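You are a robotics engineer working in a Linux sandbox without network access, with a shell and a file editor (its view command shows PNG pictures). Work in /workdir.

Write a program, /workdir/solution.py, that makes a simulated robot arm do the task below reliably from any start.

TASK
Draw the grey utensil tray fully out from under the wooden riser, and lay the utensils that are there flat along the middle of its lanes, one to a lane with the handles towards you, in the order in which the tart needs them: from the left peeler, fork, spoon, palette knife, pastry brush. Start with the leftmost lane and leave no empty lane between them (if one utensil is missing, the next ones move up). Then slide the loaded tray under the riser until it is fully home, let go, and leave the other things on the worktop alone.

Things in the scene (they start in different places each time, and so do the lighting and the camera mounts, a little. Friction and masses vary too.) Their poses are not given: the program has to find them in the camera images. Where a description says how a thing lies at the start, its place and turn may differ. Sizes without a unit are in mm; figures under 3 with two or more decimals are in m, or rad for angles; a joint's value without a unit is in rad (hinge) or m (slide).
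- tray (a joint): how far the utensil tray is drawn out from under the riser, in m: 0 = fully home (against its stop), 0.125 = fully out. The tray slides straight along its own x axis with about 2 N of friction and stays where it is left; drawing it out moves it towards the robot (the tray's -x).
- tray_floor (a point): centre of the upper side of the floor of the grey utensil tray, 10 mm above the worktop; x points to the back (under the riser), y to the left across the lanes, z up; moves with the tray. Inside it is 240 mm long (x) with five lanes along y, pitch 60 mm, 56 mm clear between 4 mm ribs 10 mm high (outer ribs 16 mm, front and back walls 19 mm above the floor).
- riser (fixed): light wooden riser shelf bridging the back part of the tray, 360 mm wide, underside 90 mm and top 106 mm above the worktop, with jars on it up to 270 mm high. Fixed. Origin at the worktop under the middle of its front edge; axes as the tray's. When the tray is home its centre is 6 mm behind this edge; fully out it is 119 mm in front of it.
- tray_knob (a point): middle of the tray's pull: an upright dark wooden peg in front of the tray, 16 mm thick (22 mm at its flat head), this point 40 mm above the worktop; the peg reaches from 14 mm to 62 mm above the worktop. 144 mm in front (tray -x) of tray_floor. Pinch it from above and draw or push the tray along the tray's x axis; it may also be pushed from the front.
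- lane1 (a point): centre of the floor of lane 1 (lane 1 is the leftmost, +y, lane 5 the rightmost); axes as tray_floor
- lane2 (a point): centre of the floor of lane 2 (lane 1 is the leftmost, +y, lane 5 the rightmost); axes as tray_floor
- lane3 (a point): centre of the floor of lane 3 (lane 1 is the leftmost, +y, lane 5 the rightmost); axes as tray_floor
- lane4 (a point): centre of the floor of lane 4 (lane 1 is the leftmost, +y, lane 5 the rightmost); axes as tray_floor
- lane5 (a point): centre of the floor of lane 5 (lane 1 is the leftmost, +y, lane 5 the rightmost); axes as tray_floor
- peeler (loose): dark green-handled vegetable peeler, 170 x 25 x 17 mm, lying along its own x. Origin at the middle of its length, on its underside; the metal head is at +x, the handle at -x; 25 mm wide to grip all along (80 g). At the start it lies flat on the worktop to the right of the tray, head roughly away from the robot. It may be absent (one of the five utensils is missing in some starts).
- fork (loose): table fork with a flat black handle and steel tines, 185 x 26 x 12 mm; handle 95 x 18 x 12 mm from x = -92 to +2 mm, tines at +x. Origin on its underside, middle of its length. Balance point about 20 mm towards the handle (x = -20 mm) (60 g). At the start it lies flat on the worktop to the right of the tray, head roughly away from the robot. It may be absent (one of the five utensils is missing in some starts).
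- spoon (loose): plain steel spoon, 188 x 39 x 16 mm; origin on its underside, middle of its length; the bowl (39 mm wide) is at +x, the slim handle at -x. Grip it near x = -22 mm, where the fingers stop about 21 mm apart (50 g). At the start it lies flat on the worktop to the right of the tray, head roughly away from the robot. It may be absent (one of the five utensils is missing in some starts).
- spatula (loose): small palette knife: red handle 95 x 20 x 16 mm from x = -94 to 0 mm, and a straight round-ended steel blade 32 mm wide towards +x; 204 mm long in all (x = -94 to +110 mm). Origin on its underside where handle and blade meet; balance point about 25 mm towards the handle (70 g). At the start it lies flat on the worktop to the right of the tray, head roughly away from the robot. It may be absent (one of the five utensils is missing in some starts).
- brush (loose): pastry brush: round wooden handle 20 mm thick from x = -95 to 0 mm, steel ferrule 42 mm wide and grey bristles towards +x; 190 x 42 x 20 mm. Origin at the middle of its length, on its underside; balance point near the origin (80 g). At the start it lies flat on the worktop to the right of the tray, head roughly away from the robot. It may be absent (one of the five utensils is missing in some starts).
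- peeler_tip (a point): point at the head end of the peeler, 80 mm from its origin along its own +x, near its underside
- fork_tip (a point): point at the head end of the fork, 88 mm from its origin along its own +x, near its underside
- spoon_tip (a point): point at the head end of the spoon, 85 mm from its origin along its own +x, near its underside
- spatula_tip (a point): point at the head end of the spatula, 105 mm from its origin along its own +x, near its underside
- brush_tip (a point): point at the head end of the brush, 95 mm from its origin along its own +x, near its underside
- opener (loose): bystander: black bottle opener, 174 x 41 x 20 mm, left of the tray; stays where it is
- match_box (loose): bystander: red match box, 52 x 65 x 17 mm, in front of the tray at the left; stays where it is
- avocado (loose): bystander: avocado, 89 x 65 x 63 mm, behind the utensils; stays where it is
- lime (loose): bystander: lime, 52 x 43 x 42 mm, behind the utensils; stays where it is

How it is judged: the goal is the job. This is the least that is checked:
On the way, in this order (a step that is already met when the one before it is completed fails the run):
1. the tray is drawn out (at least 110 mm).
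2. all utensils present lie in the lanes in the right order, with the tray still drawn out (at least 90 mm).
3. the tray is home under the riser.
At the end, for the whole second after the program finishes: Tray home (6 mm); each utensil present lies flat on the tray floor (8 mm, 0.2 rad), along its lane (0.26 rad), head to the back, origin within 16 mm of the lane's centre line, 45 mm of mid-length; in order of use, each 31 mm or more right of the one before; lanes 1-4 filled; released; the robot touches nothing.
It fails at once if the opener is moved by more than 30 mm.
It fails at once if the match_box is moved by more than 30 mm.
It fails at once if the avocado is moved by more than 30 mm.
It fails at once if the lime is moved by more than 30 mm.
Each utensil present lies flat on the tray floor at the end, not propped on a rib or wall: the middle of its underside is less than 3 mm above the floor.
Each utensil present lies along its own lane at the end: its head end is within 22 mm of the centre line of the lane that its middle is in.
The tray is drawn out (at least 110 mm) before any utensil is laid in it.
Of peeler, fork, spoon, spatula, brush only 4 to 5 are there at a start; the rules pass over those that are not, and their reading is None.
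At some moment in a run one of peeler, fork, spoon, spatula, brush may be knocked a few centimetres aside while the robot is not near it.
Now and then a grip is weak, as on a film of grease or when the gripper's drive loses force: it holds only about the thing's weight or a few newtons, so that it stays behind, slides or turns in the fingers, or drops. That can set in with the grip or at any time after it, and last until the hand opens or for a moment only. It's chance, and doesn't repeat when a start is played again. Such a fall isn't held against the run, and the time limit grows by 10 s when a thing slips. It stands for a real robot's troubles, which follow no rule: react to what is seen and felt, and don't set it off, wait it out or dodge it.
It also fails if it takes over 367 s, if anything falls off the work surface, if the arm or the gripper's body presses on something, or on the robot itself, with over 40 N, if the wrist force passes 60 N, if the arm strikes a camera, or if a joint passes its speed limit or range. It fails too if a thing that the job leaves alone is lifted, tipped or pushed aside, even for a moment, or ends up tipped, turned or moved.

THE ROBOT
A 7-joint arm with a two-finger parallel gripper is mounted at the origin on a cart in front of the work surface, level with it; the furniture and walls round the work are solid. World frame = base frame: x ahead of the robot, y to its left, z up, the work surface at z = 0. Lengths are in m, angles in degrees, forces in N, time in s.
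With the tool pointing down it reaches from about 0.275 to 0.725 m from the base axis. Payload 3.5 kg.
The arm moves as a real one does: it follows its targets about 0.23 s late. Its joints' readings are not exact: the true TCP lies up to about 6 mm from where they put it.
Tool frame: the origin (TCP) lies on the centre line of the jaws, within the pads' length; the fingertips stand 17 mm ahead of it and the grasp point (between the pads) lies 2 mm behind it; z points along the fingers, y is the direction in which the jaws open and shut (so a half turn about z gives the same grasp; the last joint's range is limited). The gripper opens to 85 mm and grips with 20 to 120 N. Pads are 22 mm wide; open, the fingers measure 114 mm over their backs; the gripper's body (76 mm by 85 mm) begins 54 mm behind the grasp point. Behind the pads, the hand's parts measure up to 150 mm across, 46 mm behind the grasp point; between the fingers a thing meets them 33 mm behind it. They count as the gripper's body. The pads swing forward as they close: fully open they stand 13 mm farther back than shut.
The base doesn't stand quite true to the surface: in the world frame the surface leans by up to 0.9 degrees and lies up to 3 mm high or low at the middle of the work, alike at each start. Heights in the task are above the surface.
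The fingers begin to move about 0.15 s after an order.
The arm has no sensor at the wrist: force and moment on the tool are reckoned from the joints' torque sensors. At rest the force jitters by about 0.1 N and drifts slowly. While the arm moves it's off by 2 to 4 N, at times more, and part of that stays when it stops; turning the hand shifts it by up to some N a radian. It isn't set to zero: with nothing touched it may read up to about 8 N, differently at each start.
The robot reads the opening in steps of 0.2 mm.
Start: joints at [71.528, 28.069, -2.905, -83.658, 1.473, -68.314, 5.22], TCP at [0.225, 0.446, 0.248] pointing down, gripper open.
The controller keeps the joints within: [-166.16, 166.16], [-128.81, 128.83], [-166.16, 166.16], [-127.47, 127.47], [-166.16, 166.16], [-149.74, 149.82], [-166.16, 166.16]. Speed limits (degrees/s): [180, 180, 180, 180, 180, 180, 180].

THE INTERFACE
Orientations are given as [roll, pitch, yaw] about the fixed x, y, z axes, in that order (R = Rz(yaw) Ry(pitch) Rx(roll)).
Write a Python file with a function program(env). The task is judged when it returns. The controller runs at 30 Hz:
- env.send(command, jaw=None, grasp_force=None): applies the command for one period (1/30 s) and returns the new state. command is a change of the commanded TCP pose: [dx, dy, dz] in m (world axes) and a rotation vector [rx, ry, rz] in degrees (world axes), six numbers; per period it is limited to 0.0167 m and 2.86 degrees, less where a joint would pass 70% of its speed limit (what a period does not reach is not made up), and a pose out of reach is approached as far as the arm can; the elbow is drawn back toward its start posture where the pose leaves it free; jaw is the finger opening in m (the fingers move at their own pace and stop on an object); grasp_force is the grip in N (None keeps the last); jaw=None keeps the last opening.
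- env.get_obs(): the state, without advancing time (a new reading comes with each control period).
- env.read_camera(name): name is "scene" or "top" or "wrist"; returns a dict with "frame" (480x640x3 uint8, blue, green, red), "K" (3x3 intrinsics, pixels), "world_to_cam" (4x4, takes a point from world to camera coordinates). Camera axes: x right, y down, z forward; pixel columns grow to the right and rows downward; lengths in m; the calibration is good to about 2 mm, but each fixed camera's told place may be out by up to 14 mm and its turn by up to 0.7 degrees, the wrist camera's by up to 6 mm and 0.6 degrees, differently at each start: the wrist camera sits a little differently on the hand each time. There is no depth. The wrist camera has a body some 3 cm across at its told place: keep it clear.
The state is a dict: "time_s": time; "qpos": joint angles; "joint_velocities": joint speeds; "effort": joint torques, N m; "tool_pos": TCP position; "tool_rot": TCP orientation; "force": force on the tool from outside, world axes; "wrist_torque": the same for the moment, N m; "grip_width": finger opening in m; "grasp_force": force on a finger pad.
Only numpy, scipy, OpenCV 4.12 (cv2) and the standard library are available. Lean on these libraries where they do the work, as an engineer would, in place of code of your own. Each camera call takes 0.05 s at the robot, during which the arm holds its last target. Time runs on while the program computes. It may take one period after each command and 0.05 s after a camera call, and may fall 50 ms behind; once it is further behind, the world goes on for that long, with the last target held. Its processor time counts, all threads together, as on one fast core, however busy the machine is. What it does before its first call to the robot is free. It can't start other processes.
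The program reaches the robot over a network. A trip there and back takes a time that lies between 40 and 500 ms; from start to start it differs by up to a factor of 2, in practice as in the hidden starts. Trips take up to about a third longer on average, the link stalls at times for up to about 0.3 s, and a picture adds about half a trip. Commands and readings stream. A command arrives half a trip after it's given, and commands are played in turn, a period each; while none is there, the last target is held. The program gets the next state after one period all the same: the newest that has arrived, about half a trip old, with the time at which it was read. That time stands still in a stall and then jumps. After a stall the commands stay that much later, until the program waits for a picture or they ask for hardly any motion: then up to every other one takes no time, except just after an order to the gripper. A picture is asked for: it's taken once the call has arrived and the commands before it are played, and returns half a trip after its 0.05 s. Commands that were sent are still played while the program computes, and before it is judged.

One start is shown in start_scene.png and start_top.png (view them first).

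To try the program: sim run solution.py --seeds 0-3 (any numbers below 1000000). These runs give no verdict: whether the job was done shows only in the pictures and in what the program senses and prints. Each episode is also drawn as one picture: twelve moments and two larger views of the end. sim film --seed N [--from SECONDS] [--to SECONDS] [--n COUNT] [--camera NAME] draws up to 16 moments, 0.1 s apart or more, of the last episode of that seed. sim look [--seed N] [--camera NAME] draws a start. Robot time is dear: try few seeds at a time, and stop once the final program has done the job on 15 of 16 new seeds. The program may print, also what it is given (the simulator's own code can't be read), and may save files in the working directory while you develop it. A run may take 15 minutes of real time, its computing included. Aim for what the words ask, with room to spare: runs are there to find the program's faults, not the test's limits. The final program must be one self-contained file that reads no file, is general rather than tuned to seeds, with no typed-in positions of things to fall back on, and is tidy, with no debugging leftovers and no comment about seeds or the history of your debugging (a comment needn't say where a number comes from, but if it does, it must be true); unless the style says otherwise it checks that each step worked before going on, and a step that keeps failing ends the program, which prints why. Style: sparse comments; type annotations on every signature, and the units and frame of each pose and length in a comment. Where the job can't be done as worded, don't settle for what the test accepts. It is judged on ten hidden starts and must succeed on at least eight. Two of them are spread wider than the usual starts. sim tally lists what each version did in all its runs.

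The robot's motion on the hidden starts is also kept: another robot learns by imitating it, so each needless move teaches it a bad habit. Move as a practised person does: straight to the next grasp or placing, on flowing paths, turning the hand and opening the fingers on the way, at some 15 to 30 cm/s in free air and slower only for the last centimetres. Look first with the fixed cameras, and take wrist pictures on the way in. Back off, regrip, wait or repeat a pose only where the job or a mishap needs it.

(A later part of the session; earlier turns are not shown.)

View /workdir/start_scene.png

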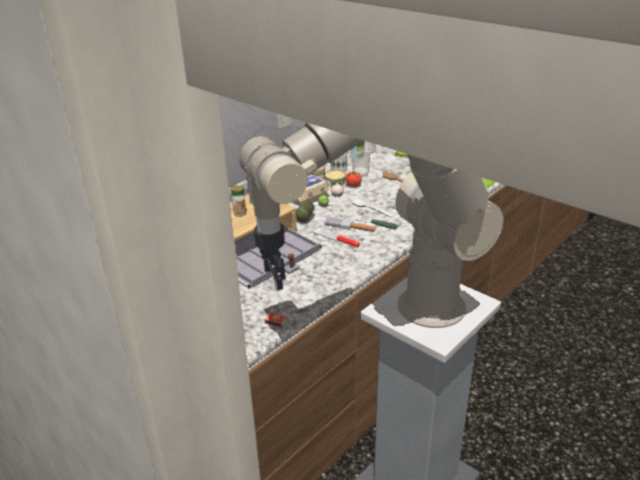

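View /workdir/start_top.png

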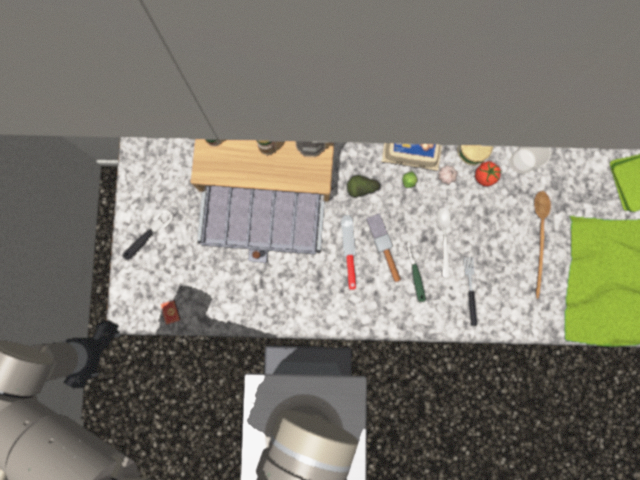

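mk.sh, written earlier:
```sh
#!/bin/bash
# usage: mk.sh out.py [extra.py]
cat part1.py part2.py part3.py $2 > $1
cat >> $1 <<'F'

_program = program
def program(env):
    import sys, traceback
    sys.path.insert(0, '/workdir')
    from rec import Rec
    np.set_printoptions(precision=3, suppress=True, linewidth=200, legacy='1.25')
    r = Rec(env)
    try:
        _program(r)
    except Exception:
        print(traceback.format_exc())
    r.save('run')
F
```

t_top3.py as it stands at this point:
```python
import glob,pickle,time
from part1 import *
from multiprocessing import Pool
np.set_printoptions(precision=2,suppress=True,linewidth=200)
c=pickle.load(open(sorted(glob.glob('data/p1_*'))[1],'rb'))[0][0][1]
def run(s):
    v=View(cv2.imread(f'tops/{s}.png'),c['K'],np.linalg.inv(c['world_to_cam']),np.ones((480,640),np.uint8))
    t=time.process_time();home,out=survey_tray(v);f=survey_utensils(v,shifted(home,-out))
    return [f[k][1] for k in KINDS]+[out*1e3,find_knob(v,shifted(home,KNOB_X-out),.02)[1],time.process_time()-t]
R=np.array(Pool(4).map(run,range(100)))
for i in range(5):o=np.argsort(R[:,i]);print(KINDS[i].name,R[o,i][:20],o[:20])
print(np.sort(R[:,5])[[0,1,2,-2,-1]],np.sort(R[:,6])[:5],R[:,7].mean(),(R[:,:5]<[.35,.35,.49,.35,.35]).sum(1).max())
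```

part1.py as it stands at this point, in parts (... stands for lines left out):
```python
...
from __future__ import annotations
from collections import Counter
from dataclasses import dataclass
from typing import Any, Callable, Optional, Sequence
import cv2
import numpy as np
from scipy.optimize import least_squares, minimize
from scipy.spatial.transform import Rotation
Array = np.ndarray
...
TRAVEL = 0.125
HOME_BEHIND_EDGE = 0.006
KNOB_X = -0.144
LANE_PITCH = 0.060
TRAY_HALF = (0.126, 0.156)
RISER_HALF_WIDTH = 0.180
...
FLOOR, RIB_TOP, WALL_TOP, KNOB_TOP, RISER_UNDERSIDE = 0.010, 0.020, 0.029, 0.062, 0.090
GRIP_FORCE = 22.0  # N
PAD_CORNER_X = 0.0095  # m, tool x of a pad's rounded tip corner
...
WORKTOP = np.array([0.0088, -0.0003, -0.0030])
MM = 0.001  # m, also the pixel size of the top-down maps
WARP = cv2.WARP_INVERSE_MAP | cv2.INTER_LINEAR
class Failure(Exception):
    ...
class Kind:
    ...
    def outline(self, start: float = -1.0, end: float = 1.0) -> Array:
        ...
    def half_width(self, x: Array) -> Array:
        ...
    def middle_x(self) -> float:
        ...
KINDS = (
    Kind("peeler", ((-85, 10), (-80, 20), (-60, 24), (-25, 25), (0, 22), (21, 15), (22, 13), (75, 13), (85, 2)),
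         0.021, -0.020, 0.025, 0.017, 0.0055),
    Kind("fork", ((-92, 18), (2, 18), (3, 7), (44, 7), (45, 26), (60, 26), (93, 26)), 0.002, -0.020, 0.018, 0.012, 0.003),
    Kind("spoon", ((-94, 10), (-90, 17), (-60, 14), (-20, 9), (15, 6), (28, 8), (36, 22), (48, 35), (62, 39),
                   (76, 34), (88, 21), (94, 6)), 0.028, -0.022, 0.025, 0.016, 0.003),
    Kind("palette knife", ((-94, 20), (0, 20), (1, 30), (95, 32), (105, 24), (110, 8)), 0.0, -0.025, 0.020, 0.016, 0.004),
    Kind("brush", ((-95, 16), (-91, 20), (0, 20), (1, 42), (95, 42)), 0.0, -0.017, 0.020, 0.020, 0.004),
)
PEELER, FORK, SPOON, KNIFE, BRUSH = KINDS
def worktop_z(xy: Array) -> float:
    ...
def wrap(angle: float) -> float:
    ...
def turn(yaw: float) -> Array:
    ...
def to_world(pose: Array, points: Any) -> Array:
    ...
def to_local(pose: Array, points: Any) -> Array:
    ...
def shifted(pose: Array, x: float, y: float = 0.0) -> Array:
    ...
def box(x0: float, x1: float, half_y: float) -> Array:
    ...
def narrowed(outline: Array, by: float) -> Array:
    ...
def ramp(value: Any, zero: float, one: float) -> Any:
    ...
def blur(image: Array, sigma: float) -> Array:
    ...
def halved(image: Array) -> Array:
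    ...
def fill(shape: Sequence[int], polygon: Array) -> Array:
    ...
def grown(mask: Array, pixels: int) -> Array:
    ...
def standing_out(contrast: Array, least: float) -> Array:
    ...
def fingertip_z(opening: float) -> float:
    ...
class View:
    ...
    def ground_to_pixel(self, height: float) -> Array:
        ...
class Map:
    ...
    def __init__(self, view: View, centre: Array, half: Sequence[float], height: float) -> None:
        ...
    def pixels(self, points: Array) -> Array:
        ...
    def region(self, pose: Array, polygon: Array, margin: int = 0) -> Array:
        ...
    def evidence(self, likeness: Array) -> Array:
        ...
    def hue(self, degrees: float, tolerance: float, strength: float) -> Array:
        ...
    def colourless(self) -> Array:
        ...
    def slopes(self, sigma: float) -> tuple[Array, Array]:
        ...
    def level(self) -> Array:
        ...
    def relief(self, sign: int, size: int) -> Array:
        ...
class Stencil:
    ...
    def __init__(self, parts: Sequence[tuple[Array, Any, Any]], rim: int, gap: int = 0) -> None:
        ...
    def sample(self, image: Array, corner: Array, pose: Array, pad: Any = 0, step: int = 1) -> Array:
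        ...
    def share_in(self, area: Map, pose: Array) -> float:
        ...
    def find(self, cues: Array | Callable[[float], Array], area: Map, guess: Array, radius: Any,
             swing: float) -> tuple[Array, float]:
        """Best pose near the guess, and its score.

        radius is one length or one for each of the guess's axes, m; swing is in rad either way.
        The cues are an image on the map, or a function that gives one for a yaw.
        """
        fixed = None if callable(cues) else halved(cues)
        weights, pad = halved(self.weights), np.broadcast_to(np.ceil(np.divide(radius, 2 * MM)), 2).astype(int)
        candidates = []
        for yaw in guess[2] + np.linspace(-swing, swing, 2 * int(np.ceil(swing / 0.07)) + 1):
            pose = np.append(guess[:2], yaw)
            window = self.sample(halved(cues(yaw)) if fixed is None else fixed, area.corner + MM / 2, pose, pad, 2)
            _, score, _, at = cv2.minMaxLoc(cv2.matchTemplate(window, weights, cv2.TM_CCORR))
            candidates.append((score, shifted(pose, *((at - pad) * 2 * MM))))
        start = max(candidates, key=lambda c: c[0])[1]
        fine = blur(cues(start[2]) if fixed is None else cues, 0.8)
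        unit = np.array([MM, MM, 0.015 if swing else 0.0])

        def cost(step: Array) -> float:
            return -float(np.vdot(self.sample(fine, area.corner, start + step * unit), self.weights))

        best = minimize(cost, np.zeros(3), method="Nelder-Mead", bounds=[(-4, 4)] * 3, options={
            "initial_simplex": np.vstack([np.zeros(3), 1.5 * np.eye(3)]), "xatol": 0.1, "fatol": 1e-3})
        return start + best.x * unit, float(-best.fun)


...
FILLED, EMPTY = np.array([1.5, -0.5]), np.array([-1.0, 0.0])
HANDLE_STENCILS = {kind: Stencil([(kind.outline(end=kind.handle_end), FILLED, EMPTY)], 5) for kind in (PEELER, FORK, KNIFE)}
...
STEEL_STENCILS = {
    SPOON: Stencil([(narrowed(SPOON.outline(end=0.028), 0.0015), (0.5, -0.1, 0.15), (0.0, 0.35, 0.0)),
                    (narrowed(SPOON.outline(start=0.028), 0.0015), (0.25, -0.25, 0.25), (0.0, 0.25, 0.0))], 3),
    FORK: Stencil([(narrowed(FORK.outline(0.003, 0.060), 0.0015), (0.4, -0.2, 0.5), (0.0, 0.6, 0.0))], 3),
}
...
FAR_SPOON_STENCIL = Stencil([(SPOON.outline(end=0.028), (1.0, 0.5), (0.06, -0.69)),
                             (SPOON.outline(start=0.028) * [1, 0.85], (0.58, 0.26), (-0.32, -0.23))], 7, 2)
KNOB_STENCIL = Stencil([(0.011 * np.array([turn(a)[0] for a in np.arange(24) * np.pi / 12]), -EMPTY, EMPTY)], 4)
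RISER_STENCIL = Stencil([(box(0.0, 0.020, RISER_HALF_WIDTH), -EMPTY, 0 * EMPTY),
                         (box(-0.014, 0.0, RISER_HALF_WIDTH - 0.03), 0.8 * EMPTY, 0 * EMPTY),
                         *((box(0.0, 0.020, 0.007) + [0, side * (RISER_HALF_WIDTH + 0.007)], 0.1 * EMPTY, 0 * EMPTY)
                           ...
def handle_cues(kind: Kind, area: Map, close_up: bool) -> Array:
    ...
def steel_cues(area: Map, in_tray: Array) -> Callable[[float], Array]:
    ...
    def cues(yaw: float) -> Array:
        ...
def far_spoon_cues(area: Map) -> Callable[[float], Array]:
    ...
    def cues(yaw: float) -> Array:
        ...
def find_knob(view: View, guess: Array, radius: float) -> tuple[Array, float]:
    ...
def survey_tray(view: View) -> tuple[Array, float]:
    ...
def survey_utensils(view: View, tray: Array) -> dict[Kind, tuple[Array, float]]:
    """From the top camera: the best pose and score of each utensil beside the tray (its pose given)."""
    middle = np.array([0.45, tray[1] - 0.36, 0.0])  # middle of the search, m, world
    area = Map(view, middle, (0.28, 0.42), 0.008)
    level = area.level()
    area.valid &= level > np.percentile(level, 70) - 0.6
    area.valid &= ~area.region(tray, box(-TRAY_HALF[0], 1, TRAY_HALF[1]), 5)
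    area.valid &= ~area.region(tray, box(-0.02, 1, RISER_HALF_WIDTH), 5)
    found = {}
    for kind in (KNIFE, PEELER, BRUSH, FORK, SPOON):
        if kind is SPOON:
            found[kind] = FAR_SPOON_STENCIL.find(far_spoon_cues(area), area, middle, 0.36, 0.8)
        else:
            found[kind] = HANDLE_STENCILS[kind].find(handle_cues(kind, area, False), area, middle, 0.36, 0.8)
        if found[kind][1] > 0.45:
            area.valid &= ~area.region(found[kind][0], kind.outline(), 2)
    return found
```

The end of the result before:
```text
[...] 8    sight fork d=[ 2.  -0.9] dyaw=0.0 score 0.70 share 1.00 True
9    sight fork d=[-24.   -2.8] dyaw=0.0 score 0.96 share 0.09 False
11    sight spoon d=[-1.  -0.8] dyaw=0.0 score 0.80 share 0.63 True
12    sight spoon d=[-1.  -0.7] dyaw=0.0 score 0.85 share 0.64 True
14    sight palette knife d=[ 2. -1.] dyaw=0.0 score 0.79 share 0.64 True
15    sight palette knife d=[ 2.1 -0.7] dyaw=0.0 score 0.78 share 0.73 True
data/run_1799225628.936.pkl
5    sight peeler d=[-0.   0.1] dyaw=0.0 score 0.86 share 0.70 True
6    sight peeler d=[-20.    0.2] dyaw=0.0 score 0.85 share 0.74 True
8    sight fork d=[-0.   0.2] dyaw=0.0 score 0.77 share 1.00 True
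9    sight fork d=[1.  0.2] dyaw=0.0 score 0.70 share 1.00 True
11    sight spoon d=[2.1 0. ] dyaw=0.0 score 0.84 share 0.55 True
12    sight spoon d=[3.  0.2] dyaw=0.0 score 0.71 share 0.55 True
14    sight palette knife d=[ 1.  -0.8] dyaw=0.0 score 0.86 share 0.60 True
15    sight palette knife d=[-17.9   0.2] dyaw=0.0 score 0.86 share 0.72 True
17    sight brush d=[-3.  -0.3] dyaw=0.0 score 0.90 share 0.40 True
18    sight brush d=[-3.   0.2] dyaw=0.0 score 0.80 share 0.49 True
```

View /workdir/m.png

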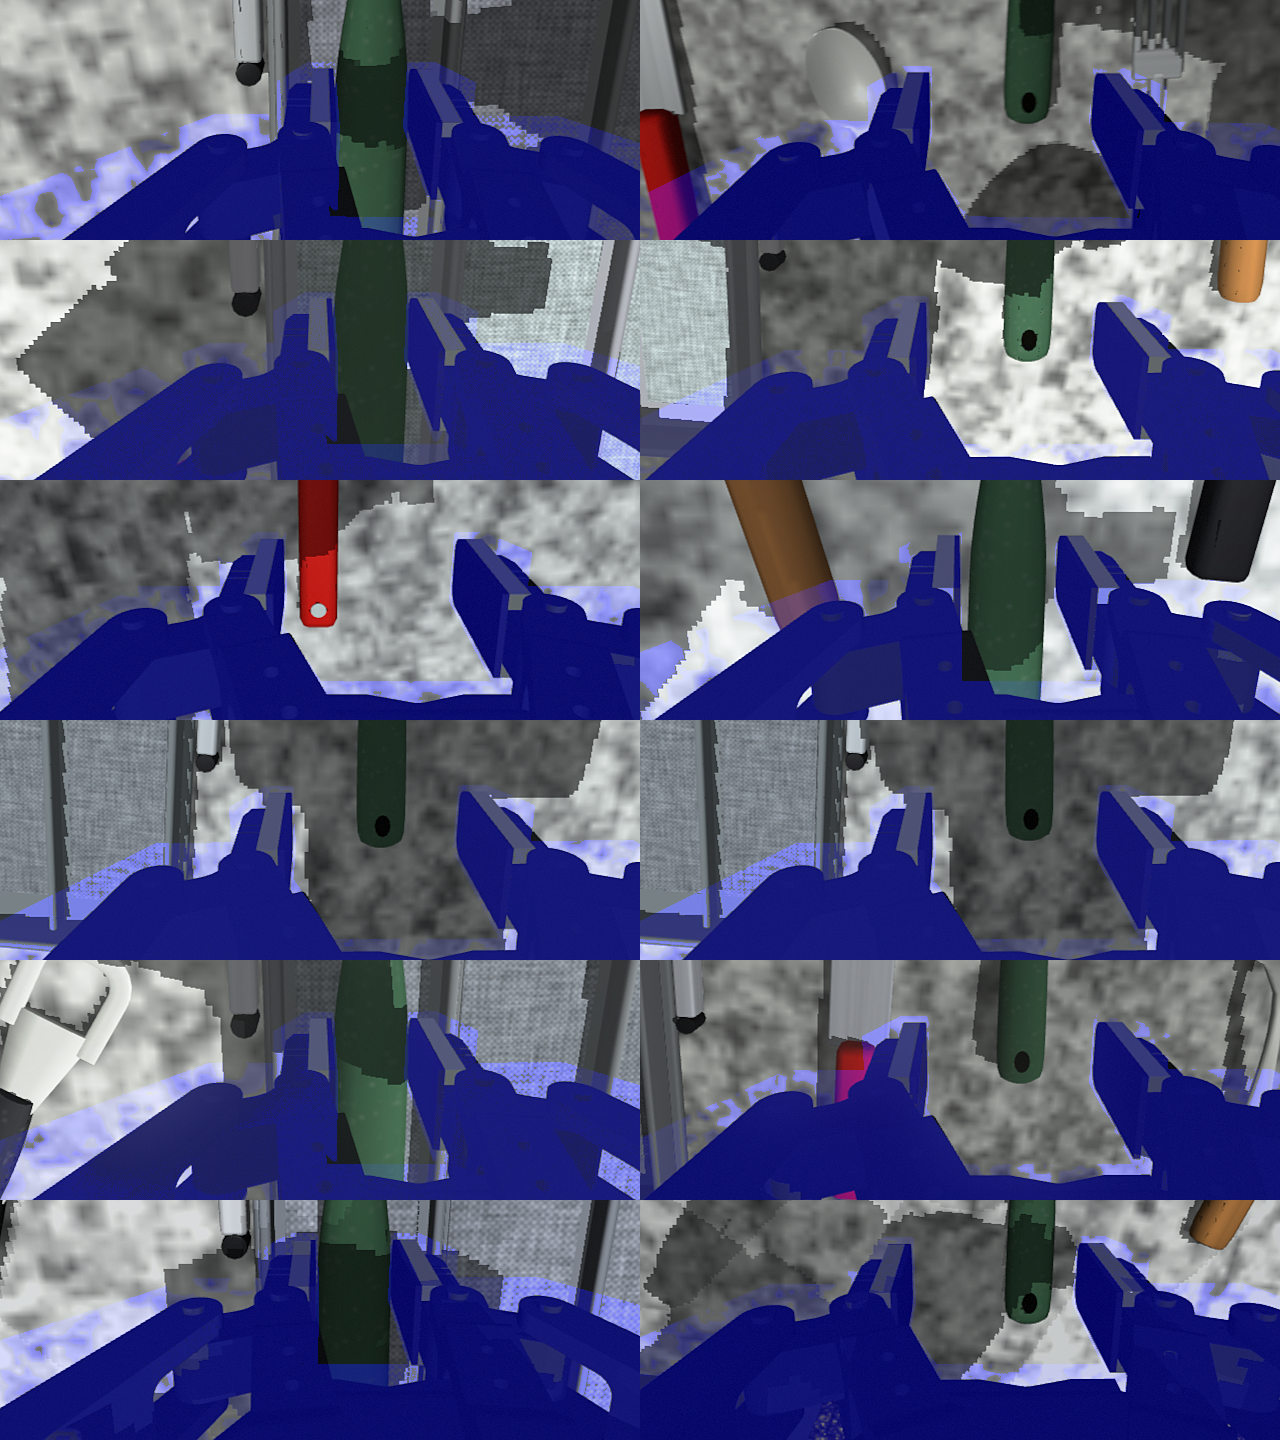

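```bash
cd /workdir && export OPENBLAS_NUM_THREADS=1 && cat > t_prof.py <<'E'
import glob,pickle,time,cProfile,pstats
from part1 import *
c=pickle.load(open(sorted(glob.glob('data/p1_*'))[1],'rb'))[0][0][1]
def run(s):
    v=View(cv2.imread(f'tops/{s}.png'),c['K'],np.linalg.inv(c['world_to_cam']),np.ones((480,640),np.uint8))
    home,out=survey_tray(v);f=survey_utensils(v,shifted(home,-out));return v,f
cProfile.run('run(40)','p.prof');pstats.Stats('p.prof').sort_stats('tottime').print_stats(8)
outs=[]
for s in (40,39,20,60,15,44):
    v,f=run(s);im=cv2.resize(v.frame,None,fx=2,fy=2,interpolation=cv2.INTER_CUBIC)
    for k,(p,sc) in f.items():
        P=cv2.perspectiveTransform(to_world(p,k.outline())[None],v.ground_to_pixel(.008))[0]*2+.5
        cv2.polylines(im,[np.round(P).astype(np.int32)],True,(0,255,255),1);cv2.putText(im,f'{k.name[:2]}{sc:.2f}',tuple(P[0].astype(int)+[-20,14]),0,.45,(0,0,255),1)
    outs.append(im[200:700,600:1250])
cv2.imwrite('m.png',np.vstack([np.hstack(outs[:3]),np.hstack(outs[3:])]))
E
python3 t_prof.py; nproc; uptime
```

View /workdir/m.png

```text
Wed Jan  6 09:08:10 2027    p.prof

         31546 function calls (31450 primitive calls) in 8.314 seconds

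   Ordered by: internal time
   List reduced from 226 to 8 due to restriction <8>

   ncalls  tottime  percall  cumtime  percall filename:lineno(function)
      139    7.000    0.050    7.000    0.050 {matchTemplate}
      474    0.512    0.001    0.512    0.001 {warpAffine}
        3    0.244    0.081    0.388    0.129 /workdir/part1.py:169(__init__)
       57    0.101    0.002    0.101    0.002 {method 'astype' of 'numpy.ndarray' objects}
       26    0.038    0.001    0.098    0.004 /workdir/part1.py:331(cues)
       40    0.037    0.001    0.052    0.001 /workdir/part1.py:116(ramp)
       44    0.036    0.001    0.036    0.001 {resize}
        7    0.023    0.003    7.799    1.114 /workdir/part1.py:250(find)


4
 09:08:59 up  1:17,  0 users,  load average: 1.38, 2.26, 1.80
```

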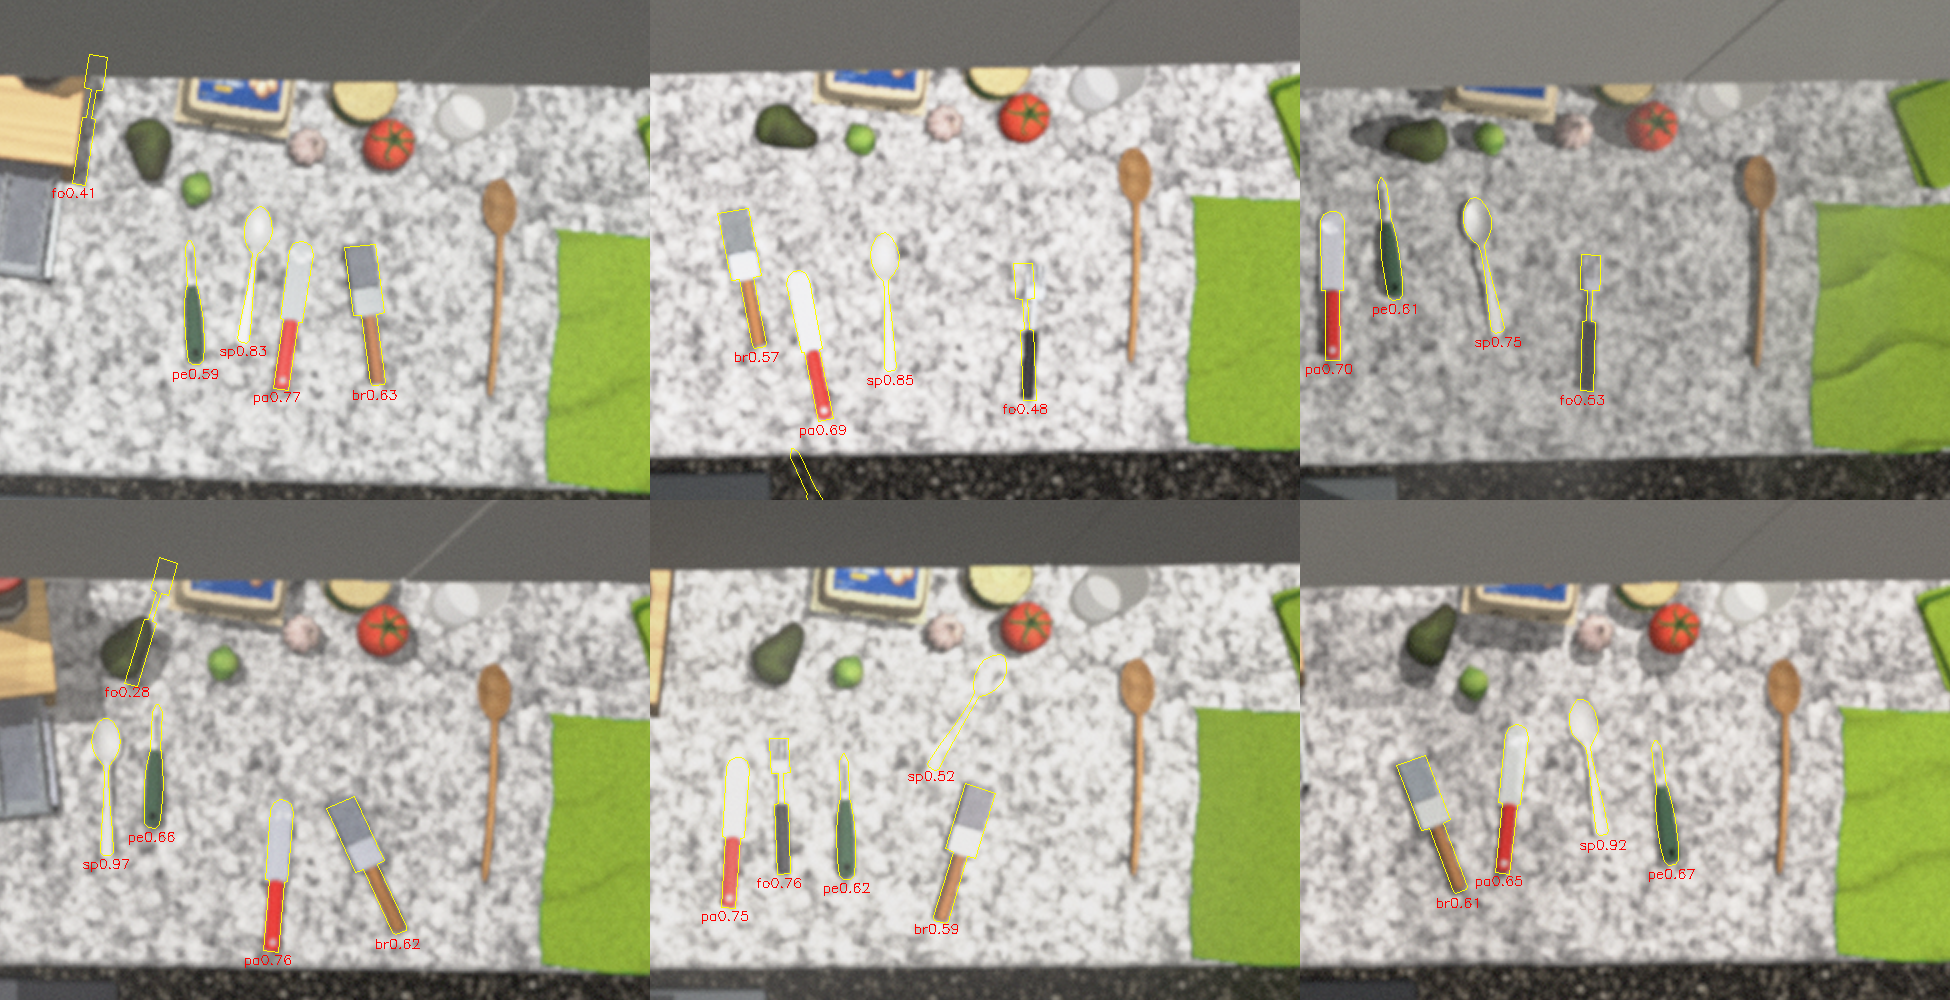

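```bash
cd /workdir && export OPENBLAS_NUM_THREADS=1 && python3 - <<'E'
import cv2,numpy as np,time
cv2.setNumThreads(1)
w=np.random.rand(415,378,2).astype('f');t=np.random.rand(20,55,2).astype('f')
for f in (lambda:cv2.matchTemplate(w,t,cv2.TM_CCORR),lambda:sum(cv2.matchTemplate(a,b,cv2.TM_CCORR) for a,b in zip(cv2.split(w),cv2.split(t)))):
    s=time.process_time()
    for i in range(10):f()
    print((time.process_time()-s)/10)
E
cat > t_rng.py <<'E'
import glob,pickle,time
from part1 import *
from multiprocessing import Pool
np.set_printoptions(precision=3,suppress=True,linewidth=200)
c=pickle.load(open(sorted(glob.glob('data/p1_*'))[1],'rb'))[0][0][1]
def run(s):
    v=View(cv2.imread(f'tops/{s}.png'),c['K'],np.linalg.inv(c['world_to_cam']),np.ones((480,640),np.uint8))
    home,out=survey_tray(v);f=survey_utensils(v,shifted(home,-out))
    return [[*p,*to_local(home,p[:2]),*home] for k,(p,s) in f.items() if s>(.6 if k is SPOON else .45)]
R=np.array(sum(Pool(4).map(run,range(100)),[]))
print(np.percentile(R,[0,1,50,99,100],axis=0))
E
python3 - <<'E'
s=open('/workdir/part1.py').read()
s=s.replace("""            _, score, _, at = cv2.minMaxLoc(cv2.matchTemplate(window, weights, cv2.TM_CCORR))
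""","""            match = sum(cv2.matchTemplate(*pair, cv2.TM_CCORR) for pair in zip(cv2.split(window), weights))
            _, score, _, at = cv2.minMaxLoc(match)
""").replace("weights, pad = halved(self.weights), np.broadcast_to(np.ceil(np.divide(radius, 2 * MM)), 2).astype(int)","weights = cv2.split(halved(self.weights))\n        pad = np.broadcast_to(np.ceil(np.divide(radius, 2 * MM)), 2).astype(int)")
open('/workdir/part1.py','w').write(s)
E
python3 t_prof.py | head -20; python3 t_rng.py
```

```text
0.0607780561
0.004722039599999994
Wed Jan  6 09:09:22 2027    p.prof

         32387 function calls (32291 primitive calls) in 2.175 seconds

   Ordered by: internal time
   List reduced from 228 to 8 due to restriction <8>

   ncalls  tottime  percall  cumtime  percall filename:lineno(function)
      278    0.567    0.002    0.567    0.002 {matchTemplate}
      474    0.520    0.001    0.520    0.001 {warpAffine}
       57    0.248    0.004    0.248    0.004 {method 'astype' of 'numpy.ndarray' objects}
        3    0.142    0.047    0.453    0.151 /workdir/part1.py:169(__init__)
       40    0.095    0.002    0.109    0.003 /workdir/part1.py:116(ramp)
      149    0.090    0.001    0.090    0.001 {split}
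       44    0.045    0.001    0.045    0.001 {resize}
        6    0.040    0.007    0.121    0.020 /workdir/part1.py:137(standing_out)


[[ 0.352 -0.517 -0.639 -0.327 -0.731  0.576  0.092 -0.143]
 [ 0.362 -0.501 -0.35  -0.31  -0.714  0.577  0.1   -0.13 ]
 [ 0.463 -0.269 -0.005 -0.174 -0.453  0.642  0.193 -0.01 ]
 [ 0.579 -0.002  0.374 -0.031 -0.213  0.714  0.266  0.125]
 [ 0.607  0.016  0.518 -0.003 -0.07   0.716  0.27   0.128]]
```

```bash
cd /workdir && export OPENBLAS_NUM_THREADS=1 && sed -i 's/area.valid &= ~area.region(tray, box(-0.02, 1, RISER_HALF_WIDTH), 5)/area.valid \&= ~area.region(tray, box(-0.02, 1, RISER_HALF_WIDTH + 0.03))/' part1.py && python3 t_top3.py && ./mk.sh dev.py && sim run dev.py --seeds 20,24,40,15
```

```text
peeler [0.   0.   0.   0.   0.   0.   0.   0.   0.   0.   0.49 0.49 0.5  0.51 0.51 0.51 0.51 0.52 0.52 0.52] [42 39 34 57 33 86 75 68 80 99 96 82 66 70 78 18  8 73 61  3]
fork [0.04 0.11 0.2  0.25 0.26 0.26 0.28 0.48 0.53 0.58 0.59 0.6  0.61 0.63 0.63 0.63 0.64 0.64 0.64 0.64] [29 37  7  1 40 44 60 39 20 23 94 62 99 76 52 50 30 56 32 82]
spoon [0.39 0.44 0.44 0.45 0.47 0.47 0.48 0.52 0.64 0.65 0.67 0.68 0.69 0.7  0.7  0.71 0.72 0.72 0.72 0.74] [45 56 91 10 18 51 48 15 25 68  0 80 62 87 79 70 30 98 35  2]
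palette knife [0.08 0.12 0.19 0.2  0.21 0.21 0.21 0.22 0.24 0.24 0.25 0.25 0.25 0.25 0.59 0.63 0.63 0.64 0.64 0.65] [13 21 79 88 36 69 30 35 72  6 19 27 87 95 18 76 66 82 73 12]
brush [0.09 0.09 0.13 0.15 0.22 0.23 0.24 0.26 0.26 0.26 0.47 0.48 0.48 0.48 0.49 0.49 0.49 0.49 0.49 0.49] [20 97 23 43 38 55 22 77 84 90 99 41 92 12 98 81 82 46 51 36]
[-0.99 -0.12 -0.01 29.14 29.76] [0.41 0.46 0.48 0.49 0.52] 1.5461940143600001 1
seed 20: ran (58.12 s, 1.25 s of it while the program computed)
  peaks (forces smoothed over 0.04 s; joint_speed as a share of its limit): {'wrist_N': 33.27, 'joint_speed': 0.22}
  printed:
    file data/run_1799226674.312.pkl
    tray [0.629 0.201 0.012] 0.0149 palet [ 0.48  -0.05  -0.005] 0.71 peele [ 0.553 -0.13   0.099] 0.65 brush [0.56  0.225 0.208] 0.09 fork [ 0.429 -0.405 -0.071] 0.52 spoon [ 0.514 -0.264  0.157] 0.75
      t=4.0 look 2 [0.242 0.207 2.975]
      knob [10.127 13.06 ] 0.83 [0.  0.7]
      t=7.7 stroke held True felt True w 0.0206 F 6.6 [  6.612  -1.413 -19.235] out 0.1272
      knob out 0.1262 across 0.0001 score 0.68
      t=10.8 look 4 [0.217 0.222 3.036]
        sight peeler d=[-5.79  -1.704] dyaw=-0.7 score 0.78 share 1.00 True
      t=12.5 peeler Grasp(along=-0.02, across=0.0, width=0.025, opening=0.045000000000000005, tip=0.0055, hang=0.0055, cramped=False) width 0.0244 F [ 7.347 -2.242 12.187]
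        sight peeler d=[ 1.993 -0.892] dyaw=0.0 score 0.80 share 0.77 True
        sight peeler d=[2.991 0.247] dyaw=0.0 score 0.80 share 0.83 True
      t=21.0 look 6 [0.209 0.227 3.052]
        sight fork d=[-1.719 -0.139] dyaw=-1.2 score 0.76 share 1.00 True
      t=22.6 fork Grasp(along=-0.02, across=0.0, width=0.018, opening=0.038, tip=0.003, hang=0.003, cramped=False) width 0.0173 F [11.231 -3.145  0.699]
    The fork did not arrive as it should; looking for it again.
      t=25.1 look 8 [0.207 0.229 3.058]
        sight fork d=[1.209 0.426] dyaw=0.1 score 0.76 share 1.00 True
      t=26.9 fork Grasp(along=-0.02, across=0.0, width=0.018, opening=0.038, tip=0.003, hang=0.003, cramped=False) width 0.0173 F [12.025 -4.224  2.15 ]
        sight fork d=[ 1.376 -0.909] dyaw=0.0 score 0.72 share 1.00 True
        sight fork d=[ 1.991 -0.761] dyaw=0.0 score 0.70 share 1.00 True
      t=35.6 look 8 [0.207 0.229 3.058]
        sight spoon d=[-0.99   0.972] dyaw=-1.9 score 0.60 share 1.00 True
      t=37.4 spoon Grasp(along=-0.022, across=0.0, width=0.025, opening=0.045000000000000005, tip=0.003, hang=0.003, cramped=False) width 0.0259 F [ 9.784 -1.444  5.653]
        sight spoon d=[-0.99  -0.824] dyaw=0.0 score 0.80 share 0.63 True
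        sight spoon d=[-1.006 -0.738] dyaw=0.0 score 0.86 share 0.64 True
      t=44.3 look 8 [0.207 0.229 3.058]
        sight palette knife d=[ 5.818 -0.261] dyaw=-1.1 score 0.79 share 1.00 True
      t=46.0 palette knife Grasp(along=-0.025, across=0.0, width=0.02, opening=0.04, tip=0.004, hang=0.004, cramped=False) width 0.0194 F [12.169 -3.252 10.276]
        sight palette knife d=[3.989 0.047] dyaw=0.0 score 0.78 share 0.64 True
        sight palette knife d=[ 5.003 -0.753] dyaw=0.0 score 0.78 share 0.76 True
      t=51.2 look 8 [0.207 0.229 3.058]
      knob out 0.1220 across 0.0000 score 0.74
        sight peeler d=[1.508 0.394] dyaw=-1.6 score 0.77 share 1.00 True
        sight fork d=[1.893 2.084] dyaw=-0.1 score 0.70 share 1.00 True
        sight spoon d=[-12.04    0.563] dyaw=-0.5 score 0.67 share 0.86 True
        sight palette knife d=[-1.955  2.149] dyaw=-0.0 score 0.81 share 1.00 True
      t=55.0 stroke held True felt True w 0.0206 F 9.3 [-9.282  2.178 20.308] out -0.0006
      knob out 0.0003 across -0.0000 score 0.69
    Done: peeler, fork, spoon, palette knife laid in the tray, and the tray is home.
seed 24: ran (70.87 s, 1.18 s of it while the program computed)
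  peaks (forces smoothed over 0.04 s; joint_speed as a share of its limit): {'wrist_N': 20.98, 'joint_speed': 0.27}
  printed:
    file data/run_1799226674.355.pkl
    tray [0.575 0.25  0.008] 0.016 palet [ 0.505 -0.236  0.062] 0.70 peele [ 0.394 -0.303  0.121] 0.57 brush [ 0.457 -0.42  -0.256] 0.59 fork [ 0.556 -0.015  0.189] 0.69 spoon [ 0.491 -0.143 -0.21 ] 0.74
      t=3.0 look 2 [-4.486  4.915 -0.922]
      knob [ 18.019 -12.01 ] 0.81 [-0.025  0.475]
      t=6.1 stroke held True felt True w 0.0206 F 8.0 [  7.997 -10.804  -5.391] out 0.1238
      knob out 0.1232 across -0.0010 score 0.72
      t=9.6 look 4 [-4.502  4.946 -0.887]
        sight peeler d=[ -7.206 -10.198] dyaw=-0.8 score 0.80 share 1.00 True
      t=11.2 peeler Grasp(along=-0.02, across=0.0, width=0.025, opening=0.045000000000000005, tip=0.0055, hang=0.0055, cramped=False) width 0.0244 F [ 2.133  2.776 13.149]
        sight peeler d=[-0.009  0.095] dyaw=0.0 score 0.86 share 0.69 True
        sight peeler d=[1.007 0.195] dyaw=0.0 score 0.85 share 0.73 True
      t=18.9 look 6 [-4.501  4.963 -0.884]
        sight fork d=[5.56  1.361] dyaw=0.1 score 0.83 share 1.00 True
      t=20.5 fork Grasp(along=-0.02, across=0.0, width=0.018, opening=0.038, tip=0.003, hang=0.003, cramped=False) width 0.0173 F [ 1.176  1.563 13.216]
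        sight fork d=[0.011 0.2  ] dyaw=0.0 score 0.76 share 1.00 True
        sight fork d=[1.012 0.212] dyaw=0.0 score 0.70 share 1.00 True
      t=27.6 look 8 [-4.493  4.977 -0.912]
        sight spoon d=[-3.035 -1.529] dyaw=-0.1 score 0.56 share 0.97 True
        sight palette knife d=[ 0.092 -0.533] dyaw=-0.4 score 0.74 share 1.00 True
      t=29.3 spoon Grasp(along=-0.022, across=0.0, width=0.025, opening=0.045000000000000005, tip=0.003, hang=0.003, cramped=False) width 0.0259 F [ 1.661  2.922 10.388]
        sight spoon d=[-2.061 -0.057] dyaw=0.0 score 0.84 share 0.55 True
        sight spoon d=[-2.042  0.213] dyaw=0.0 score 0.73 share 0.55 True
      t=36.2 look 8 [-4.493  4.977 -0.912]
        sight palette knife d=[-0.407 -0.602] dyaw=0.2 score 0.80 share 1.00 True
      t=37.8 palette knife Grasp(along=-0.025, across=0.0, width=0.02, opening=0.04, tip=0.004, hang=0.004, cramped=False) width 0.0193 F [ 2.401  3.269 16.275]
        sight palette knife d=[ 0.975 -0.804] dyaw=0.0 score 0.86 share 0.60 True
        sight palette knife d=[ 1.006 -0.814] dyaw=0.0 score 0.84 share 0.64 True
      t=45.4 look 8 [-4.493  4.977 -0.912]
        sight brush d=[-4.795 -3.046] dyaw=-0.4 score 0.79 share 1.00 True
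      t=47.1 brush Grasp(along=-0.017, across=0.0, width=0.02, opening=0.04, tip=0.004, hang=0.004, cramped=False) width 0.0181 F [2.032 2.13  7.861]
        sight brush d=[-2.981 -0.294] dyaw=0.0 score 0.90 share 0.40 True
        sight brush d=[-3.713  0.191] dyaw=0.0 score 0.81 share 0.49 True
      t=53.9 look 8 [-4.493  4.977 -0.912]
      knob out 0.1220 across 0.0000 score 0.71
        sight peeler d=[0.077 0.86 ] dyaw=-1.5 score 0.78 share 1.00 True
        sight fork d=[  3.015 -13.099] dyaw=2.5 score 0.83 share 1.00 True
        sight spoon d=[1.952 1.103] dyaw=0.0 score 0.67 share 0.74 True
        sight palette knife d=[-1.038  2.088] dyaw=-0.0 score 0.81 share 1.00 True
        sight brush d=[4.009 2.093] dyaw=0.0 score 0.83 share 1.00 True
    Not lying right: fork
      t=54.9 look 8 [-4.493  4.977 -0.912]
        sight fork d=[-0.884  0.037] dyaw=0.0 score 0.83 share 1.00 True
        sight peeler d=[ 0.1   -0.553] dyaw=0.3 score 0.82 share 0.94 True
        sight spoon d=[-1.307 -0.172] dyaw=-0.5 score 0.64 share 0.97 True
        sight palette knife d=[0.981 0.647] dyaw=1.0 score 0.82 share 0.66 True
      t=59.7 fork Grasp(along=0.023, across=0.0032500000000000003, width=0.007, opening=0.0205, tip=0.013000000000000001, hang=0.003000000000000001, cramped=True) width 0.0068 F [2.46  0.51  3.204]
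        sight fork d=[ 1.027 -0.118] dyaw=0.0 score 0.40 share 0.92 True
        sight fork d=[1.028 0.249] dyaw=0.0 score 0.44 share 1.00 True
      t=63.5 look 8 [-4.493  4.977 -0.912]
      knob out 0.1111 across 0.0020 score 0.51
        sight peeler d=[-0.499  0.661] dyaw=0.0 score 0.80 share 1.00 True
        sight fork d=[0.388 1.093] dyaw=0.0 score 0.84 share 0.98 True
        sight spoon d=[1.059 0.131] dyaw=0.5 score 0.67 share 0.83 True
        sight palette knife d=[-0.026  0.284] dyaw=-0.9 score 0.84 share 0.83 True
        sight brush d=[-0.1    0.142] dyaw=0.0 score 0.80 share 1.00 True
      t=68.1 stroke held True felt False w 0.0176 F 2.9 [-2.942 -1.754 11.38 ] out -0.0066
      knob out 0.0014 across -0.0010 score 0.65
    Done: peeler, fork, spoon, palette knife, brush laid in the tray, and the tray is home.
seed 40: ran (52.78 s, 1.45 s of it while the program computed)
  peaks (forces smoothed over 0.04 s; joint_speed as a share of its limit): {'wrist_N': 33.67, 'joint_speed': 0.23}
  printed:
    file data/run_1799226675.301.pkl
    tray [ 0.647  0.104 -0.107] 0.0187 palet [ 0.442 -0.364 -0.159] 0.76 peele [ 0.464 -0.233  0.063] 0.55 brush [ 0.452 -0.467  0.109] 0.59 fork [ 0.702 -0.141  0.445] 0.31 spoon [ 0.503 -0.313 -0.135] 0.80
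      t=3.6 look 2 [ 1.156  4.424 -3.443]
      knob [24.285 14.183] 0.79 [-6.625 -6.125]
      t=6.7 stroke held True felt True w 0.0206 F 10.8 [ 10.668  -2.038 -14.883] out 0.1227
      knob out 0.1230 across 0.0011 score 0.72
      t=9.5 look 4 [ 1.23   4.451 -3.614]
        sight peeler d=[-3.158 -7.316] dyaw=-0.9 score 0.76 share 1.00 True
        sight spoon d=[-3.741 -1.644] dyaw=-2.7 score 0.59 share 0.81 True
      t=11.1 peeler Grasp(along=-0.02, across=0.0, width=0.025, opening=0.045000000000000005, tip=0.0055, hang=0.0055, cramped=False) width 0.0244 F [ 1.337 -1.273  0.682]
        sight peeler d=[ 1.508 -0.23 ] dyaw=0.0 score 0.85 share 0.74 True
        sight peeler d=[1.706 0.16 ] dyaw=0.0 score 0.85 share 0.78 True
      t=18.6 look 6 [ 1.23   4.459 -3.603]
        sight spoon d=[4.852 1.504] dyaw=2.8 score 0.51 share 0.98 True
        sight palette knife d=[ 0.99  -0.827] dyaw=0.7 score 0.60 share 0.12 True
        sight palette knife d=[ 0.965 -0.859] dyaw=0.5 score 0.60 share 0.12 True
      t=20.3 spoon Grasp(along=-0.022, across=0.0, width=0.025, opening=0.045000000000000005, tip=0.003, hang=0.003, cramped=False) width 0.0259 F [ 0.192 -0.321  3.405]
        sight spoon d=[-1.258 -0.215] dyaw=0.0 score 0.90 share 0.61 True
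        sight spoon d=[-0.756  0.682] dyaw=0.0 score 0.86 share 0.62 True
      t=28.0 look 8 [ 1.231  4.462 -3.611]
        sight palette knife d=[-27.763 -33.671] dyaw=14.9 score -0.53 share 0.28 False
        sight palette knife d=[ 37.678 -52.009] dyaw=8.4 score 0.79 share 1.00 True
        sight brush d=[-5.094 -2.057] dyaw=-1.8 score 0.81 share 1.00 True
      t=29.9 palette knife Grasp(along=-0.045, across=0.0, width=0.02, opening=0.04, tip=0.004, hang=0.004, cramped=False) width 0.0193 F [-0.472 -0.565  2.689]
        sight palette knife d=[-0.239 -0.434] dyaw=0.0 score 0.87 share 0.81 True
        sight palette knife d=[0.143 0.118] dyaw=0.0 score 0.85 share 0.88 True
      t=38.1 look 8 [ 1.231  4.462 -3.611]
        sight brush d=[-0.512 -0.545] dyaw=-0.2 score 0.74 share 1.00 True
      t=39.6 brush Grasp(along=-0.017, across=0.0, width=0.02, opening=0.04, tip=0.004, hang=0.004, cramped=False) width 0.0181 F [-1.119  1.136  3.949]
        sight brush d=[-1.933 -0.563] dyaw=0.0 score 0.87 share 0.46 True
        sight brush d=[-1.485  0.142] dyaw=0.0 score 0.81 share 0.54 True
      t=45.9 look 8 [ 1.231  4.462 -3.611]
      knob out 0.1250 across 0.0009 score 0.69
        sight peeler d=[-1.882  1.737] dyaw=-1.2 score 0.81 share 1.00 True
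        sight spoon d=[-0.253  2.509] dyaw=1.3 score 0.80 share 0.82 True
        sight palette knife d=[-2.687  1.93 ] dyaw=0.2 score 0.79 share 1.00 True
        sight brush d=[2.202 1.987] dyaw=-0.0 score 0.80 share 1.00 True
      t=49.9 stroke held True felt True w 0.0206 F 8.6 [-8.234  4.065 22.09 ] out -0.0005
      knob out -0.0001 across 0.0002 score 0.71
    Done: peeler, spoon, palette knife, brush laid in the tray, and the tray is home.
seed 15: ran (68.0 s, 1.64 s of it while the program computed)
  peaks (forces smoothed over 0.04 s; joint_speed as a share of its limit): {'wrist_N': 39.29, 'joint_speed': 0.35}
  printed:
    file data/run_1799226675.496.pkl
    tray [ 0.61   0.2   -0.103] 0.0186 palet [ 0.422 -0.076 -0.076] 0.74 peele [ 0.45  -0.227 -0.001] 0.61 brush [ 0.398 -0.38  -0.327] 0.57 fork [ 0.464 -0.142  0.016] 0.76 spoon [ 0.59  -0.395 -0.579] 0.52
      t=3.4 look 2 [-0.365  5.703  4.331]
      knob [ 7.266 -7.136] 0.75 [-7.01 -5.91]
      t=6.8 stroke held True felt True w 0.0206 F 10.4 [  9.942  -4.392 -13.853] out 0.1263
      knob out 0.1262 across -0.0004 score 0.72
      t=10.3 look 4 [-0.385  5.731  4.378]
        sight peeler d=[-5.977 -4.943] dyaw=-0.1 score 0.71 share 1.00 True
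        sight fork d=[ 2.544 -0.593] dyaw=0.2 score 0.70 share 0.71 True
      t=12.0 peeler Grasp(along=-0.02, across=0.0, width=0.025, opening=0.045000000000000005, tip=0.0055, hang=0.0055, cramped=False) width 0.0244 F [ 0.765 -3.349  3.329]
    The peeler did not arrive as it should; looking for it again.
      t=14.2 look 6 [-0.399  5.738  4.396]
        sight peeler d=[ 0.22  -1.021] dyaw=0.2 score 0.69 share 1.00 True
        sight fork d=[-0.156  0.003] dyaw=0.6 score 0.67 share 0.74 True
      t=15.9 peeler Grasp(along=-0.02, across=0.0, width=0.025, opening=0.045000000000000005, tip=0.0055, hang=0.0055, cramped=False) width 0.0244 F [ 2.545 -4.505  1.77 ]
        sight peeler d=[ 2.199 -0.285] dyaw=0.0 score 0.86 share 0.80 True
        sight peeler d=[2.547 0.142] dyaw=0.0 score 0.85 share 0.83 True
      t=23.4 look 8 [-0.405  5.741  4.405]
        sight fork d=[-1.962  1.069] dyaw=-0.8 score 0.78 share 1.00 True
        sight palette knife d=[ 3.327 -0.843] dyaw=-2.9 score 0.25 share 0.03 False
        sight palette knife d=[ 2.819 -2.607] dyaw=-18.6 score 0.26 share 0.03 False
      t=25.0 fork Grasp(along=-0.02, across=0.0, width=0.018, opening=0.038, tip=0.003, hang=0.003, cramped=False) width 0.0173 F [ 3.107 -3.15   1.505]
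        sight fork d=[ 2.712 -0.168] dyaw=0.0 score 0.71 share 1.00 True
        sight fork d=[3.011 0.146] dyaw=0.0 score 0.71 share 1.00 True
      t=32.8 look 8 [-0.405  5.741  4.405]
        sight spoon d=[-3.499 -3.813] dyaw=-3.7 score 0.12 share 0.94 False
        sight spoon d=[-42.286  46.022] dyaw=53.3 score 0.14 share 1.00 False
      t=35.0 look 8 [-0.405  5.741  4.405]
        sight palette knife d=[0.405 4.793] dyaw=-0.3 score 0.73 share 1.00 True
      t=36.5 palette knife Grasp(along=-0.025, across=0.0, width=0.02, opening=0.04, tip=0.004, hang=0.004, cramped=False) width 0.0194 F [-1.304 -2.947  4.231]
        sight palette knife d=[ 4.091 -0.5  ] dyaw=0.0 score 0.86 share 0.71 True
        sight palette knife d=[ 4.279 -0.041] dyaw=0.0 score 0.85 share 0.76 True
      t=43.8 look 8 [-0.405  5.741  4.405]
        sight brush d=[-3.713 -4.434] dyaw=-0.4 score 0.67 share 1.00 True
      t=45.4 brush Grasp(along=-0.017, across=0.0, width=0.02, opening=0.04, tip=0.004, hang=0.004, cramped=False) width 0.0181 F [ 0.456 -3.943  2.122]
        sight brush d=[-2.081 -0.54 ] dyaw=0.0 score 0.88 share 0.50 True
        sight brush d=[-2.242  0.608] dyaw=0.0 score 0.82 share 0.58 True
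      t=51.6 look 8 [-0.405  5.741  4.405]
      knob out 0.1258 across 0.0010 score 0.80
        sight peeler d=[-1.632  2.673] dyaw=-1.0 score 0.81 share 1.00 True
        sight fork d=[-2.874  1.945] dyaw=-0.1 score 0.83 share 1.00 True
        sight palette knife d=[20.784 -5.689] dyaw=5.4 score 0.79 share 1.00 True
        sight brush d=[1.322 2.154] dyaw=0.0 score 0.78 share 1.00 True
    Not lying right: palette knife
      t=52.6 look 8 [-0.405  5.741  4.405]
        sight palette knife d=[ 2.001 -1.763] dyaw=0.1 score 0.78 share 1.00 True
        sight fork d=[ 2.892 -1.567] dyaw=0.9 score 0.60 share 0.79 True
        sight brush d=[ 1.191 -1.253] dyaw=-0.5 score 0.75 share 0.80 True
      t=58.1 palette knife Grasp(along=-0.035, across=0.0, width=0.02, opening=0.04, tip=0.021500000000000002, hang=0.011500000000000002, cramped=True) width 0.0189 F [ 1.997 -2.663  3.31 ]
        sight palette knife d=[ 0.433 -0.68 ] dyaw=0.0 score 0.87 share 0.84 True
        sight palette knife d=[0.358 0.526] dyaw=0.0 score 0.85 share 0.89 True
      t=61.7 look 8 [-0.405  5.741  4.405]
      knob out 0.1258 across 0.0005 score 0.81
        sight peeler d=[ 0.14  -0.625] dyaw=0.1 score 0.79 share 1.00 True
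        sight fork d=[-2.645  0.931] dyaw=-0.8 score 0.82 share 1.00 True
        sight palette knife d=[-3.201  0.868] dyaw=-0.3 score 0.79 share 1.00 True
        sight brush d=[-1.054  0.022] dyaw=0.3 score 0.80 share 1.00 True
      t=65.2 stroke held True felt True w 0.0206 F 12.8 [-12.291   4.58   23.134] out 0.0011
      knob out -0.0002 across 0.0005 score 0.71
    Done: peeler, fork, palette knife, brush laid in the tray, and the tray is home.
seed 15 drawn, picture: /workdir/pics/film_19_15.png
seed 20 drawn, picture: /workdir/pics/film_19_20.png
seed 24 drawn, picture: /workdir/pics/film_19_24.png
seed 40 drawn, picture: /workdir/pics/film_19_40.png
4 run
```

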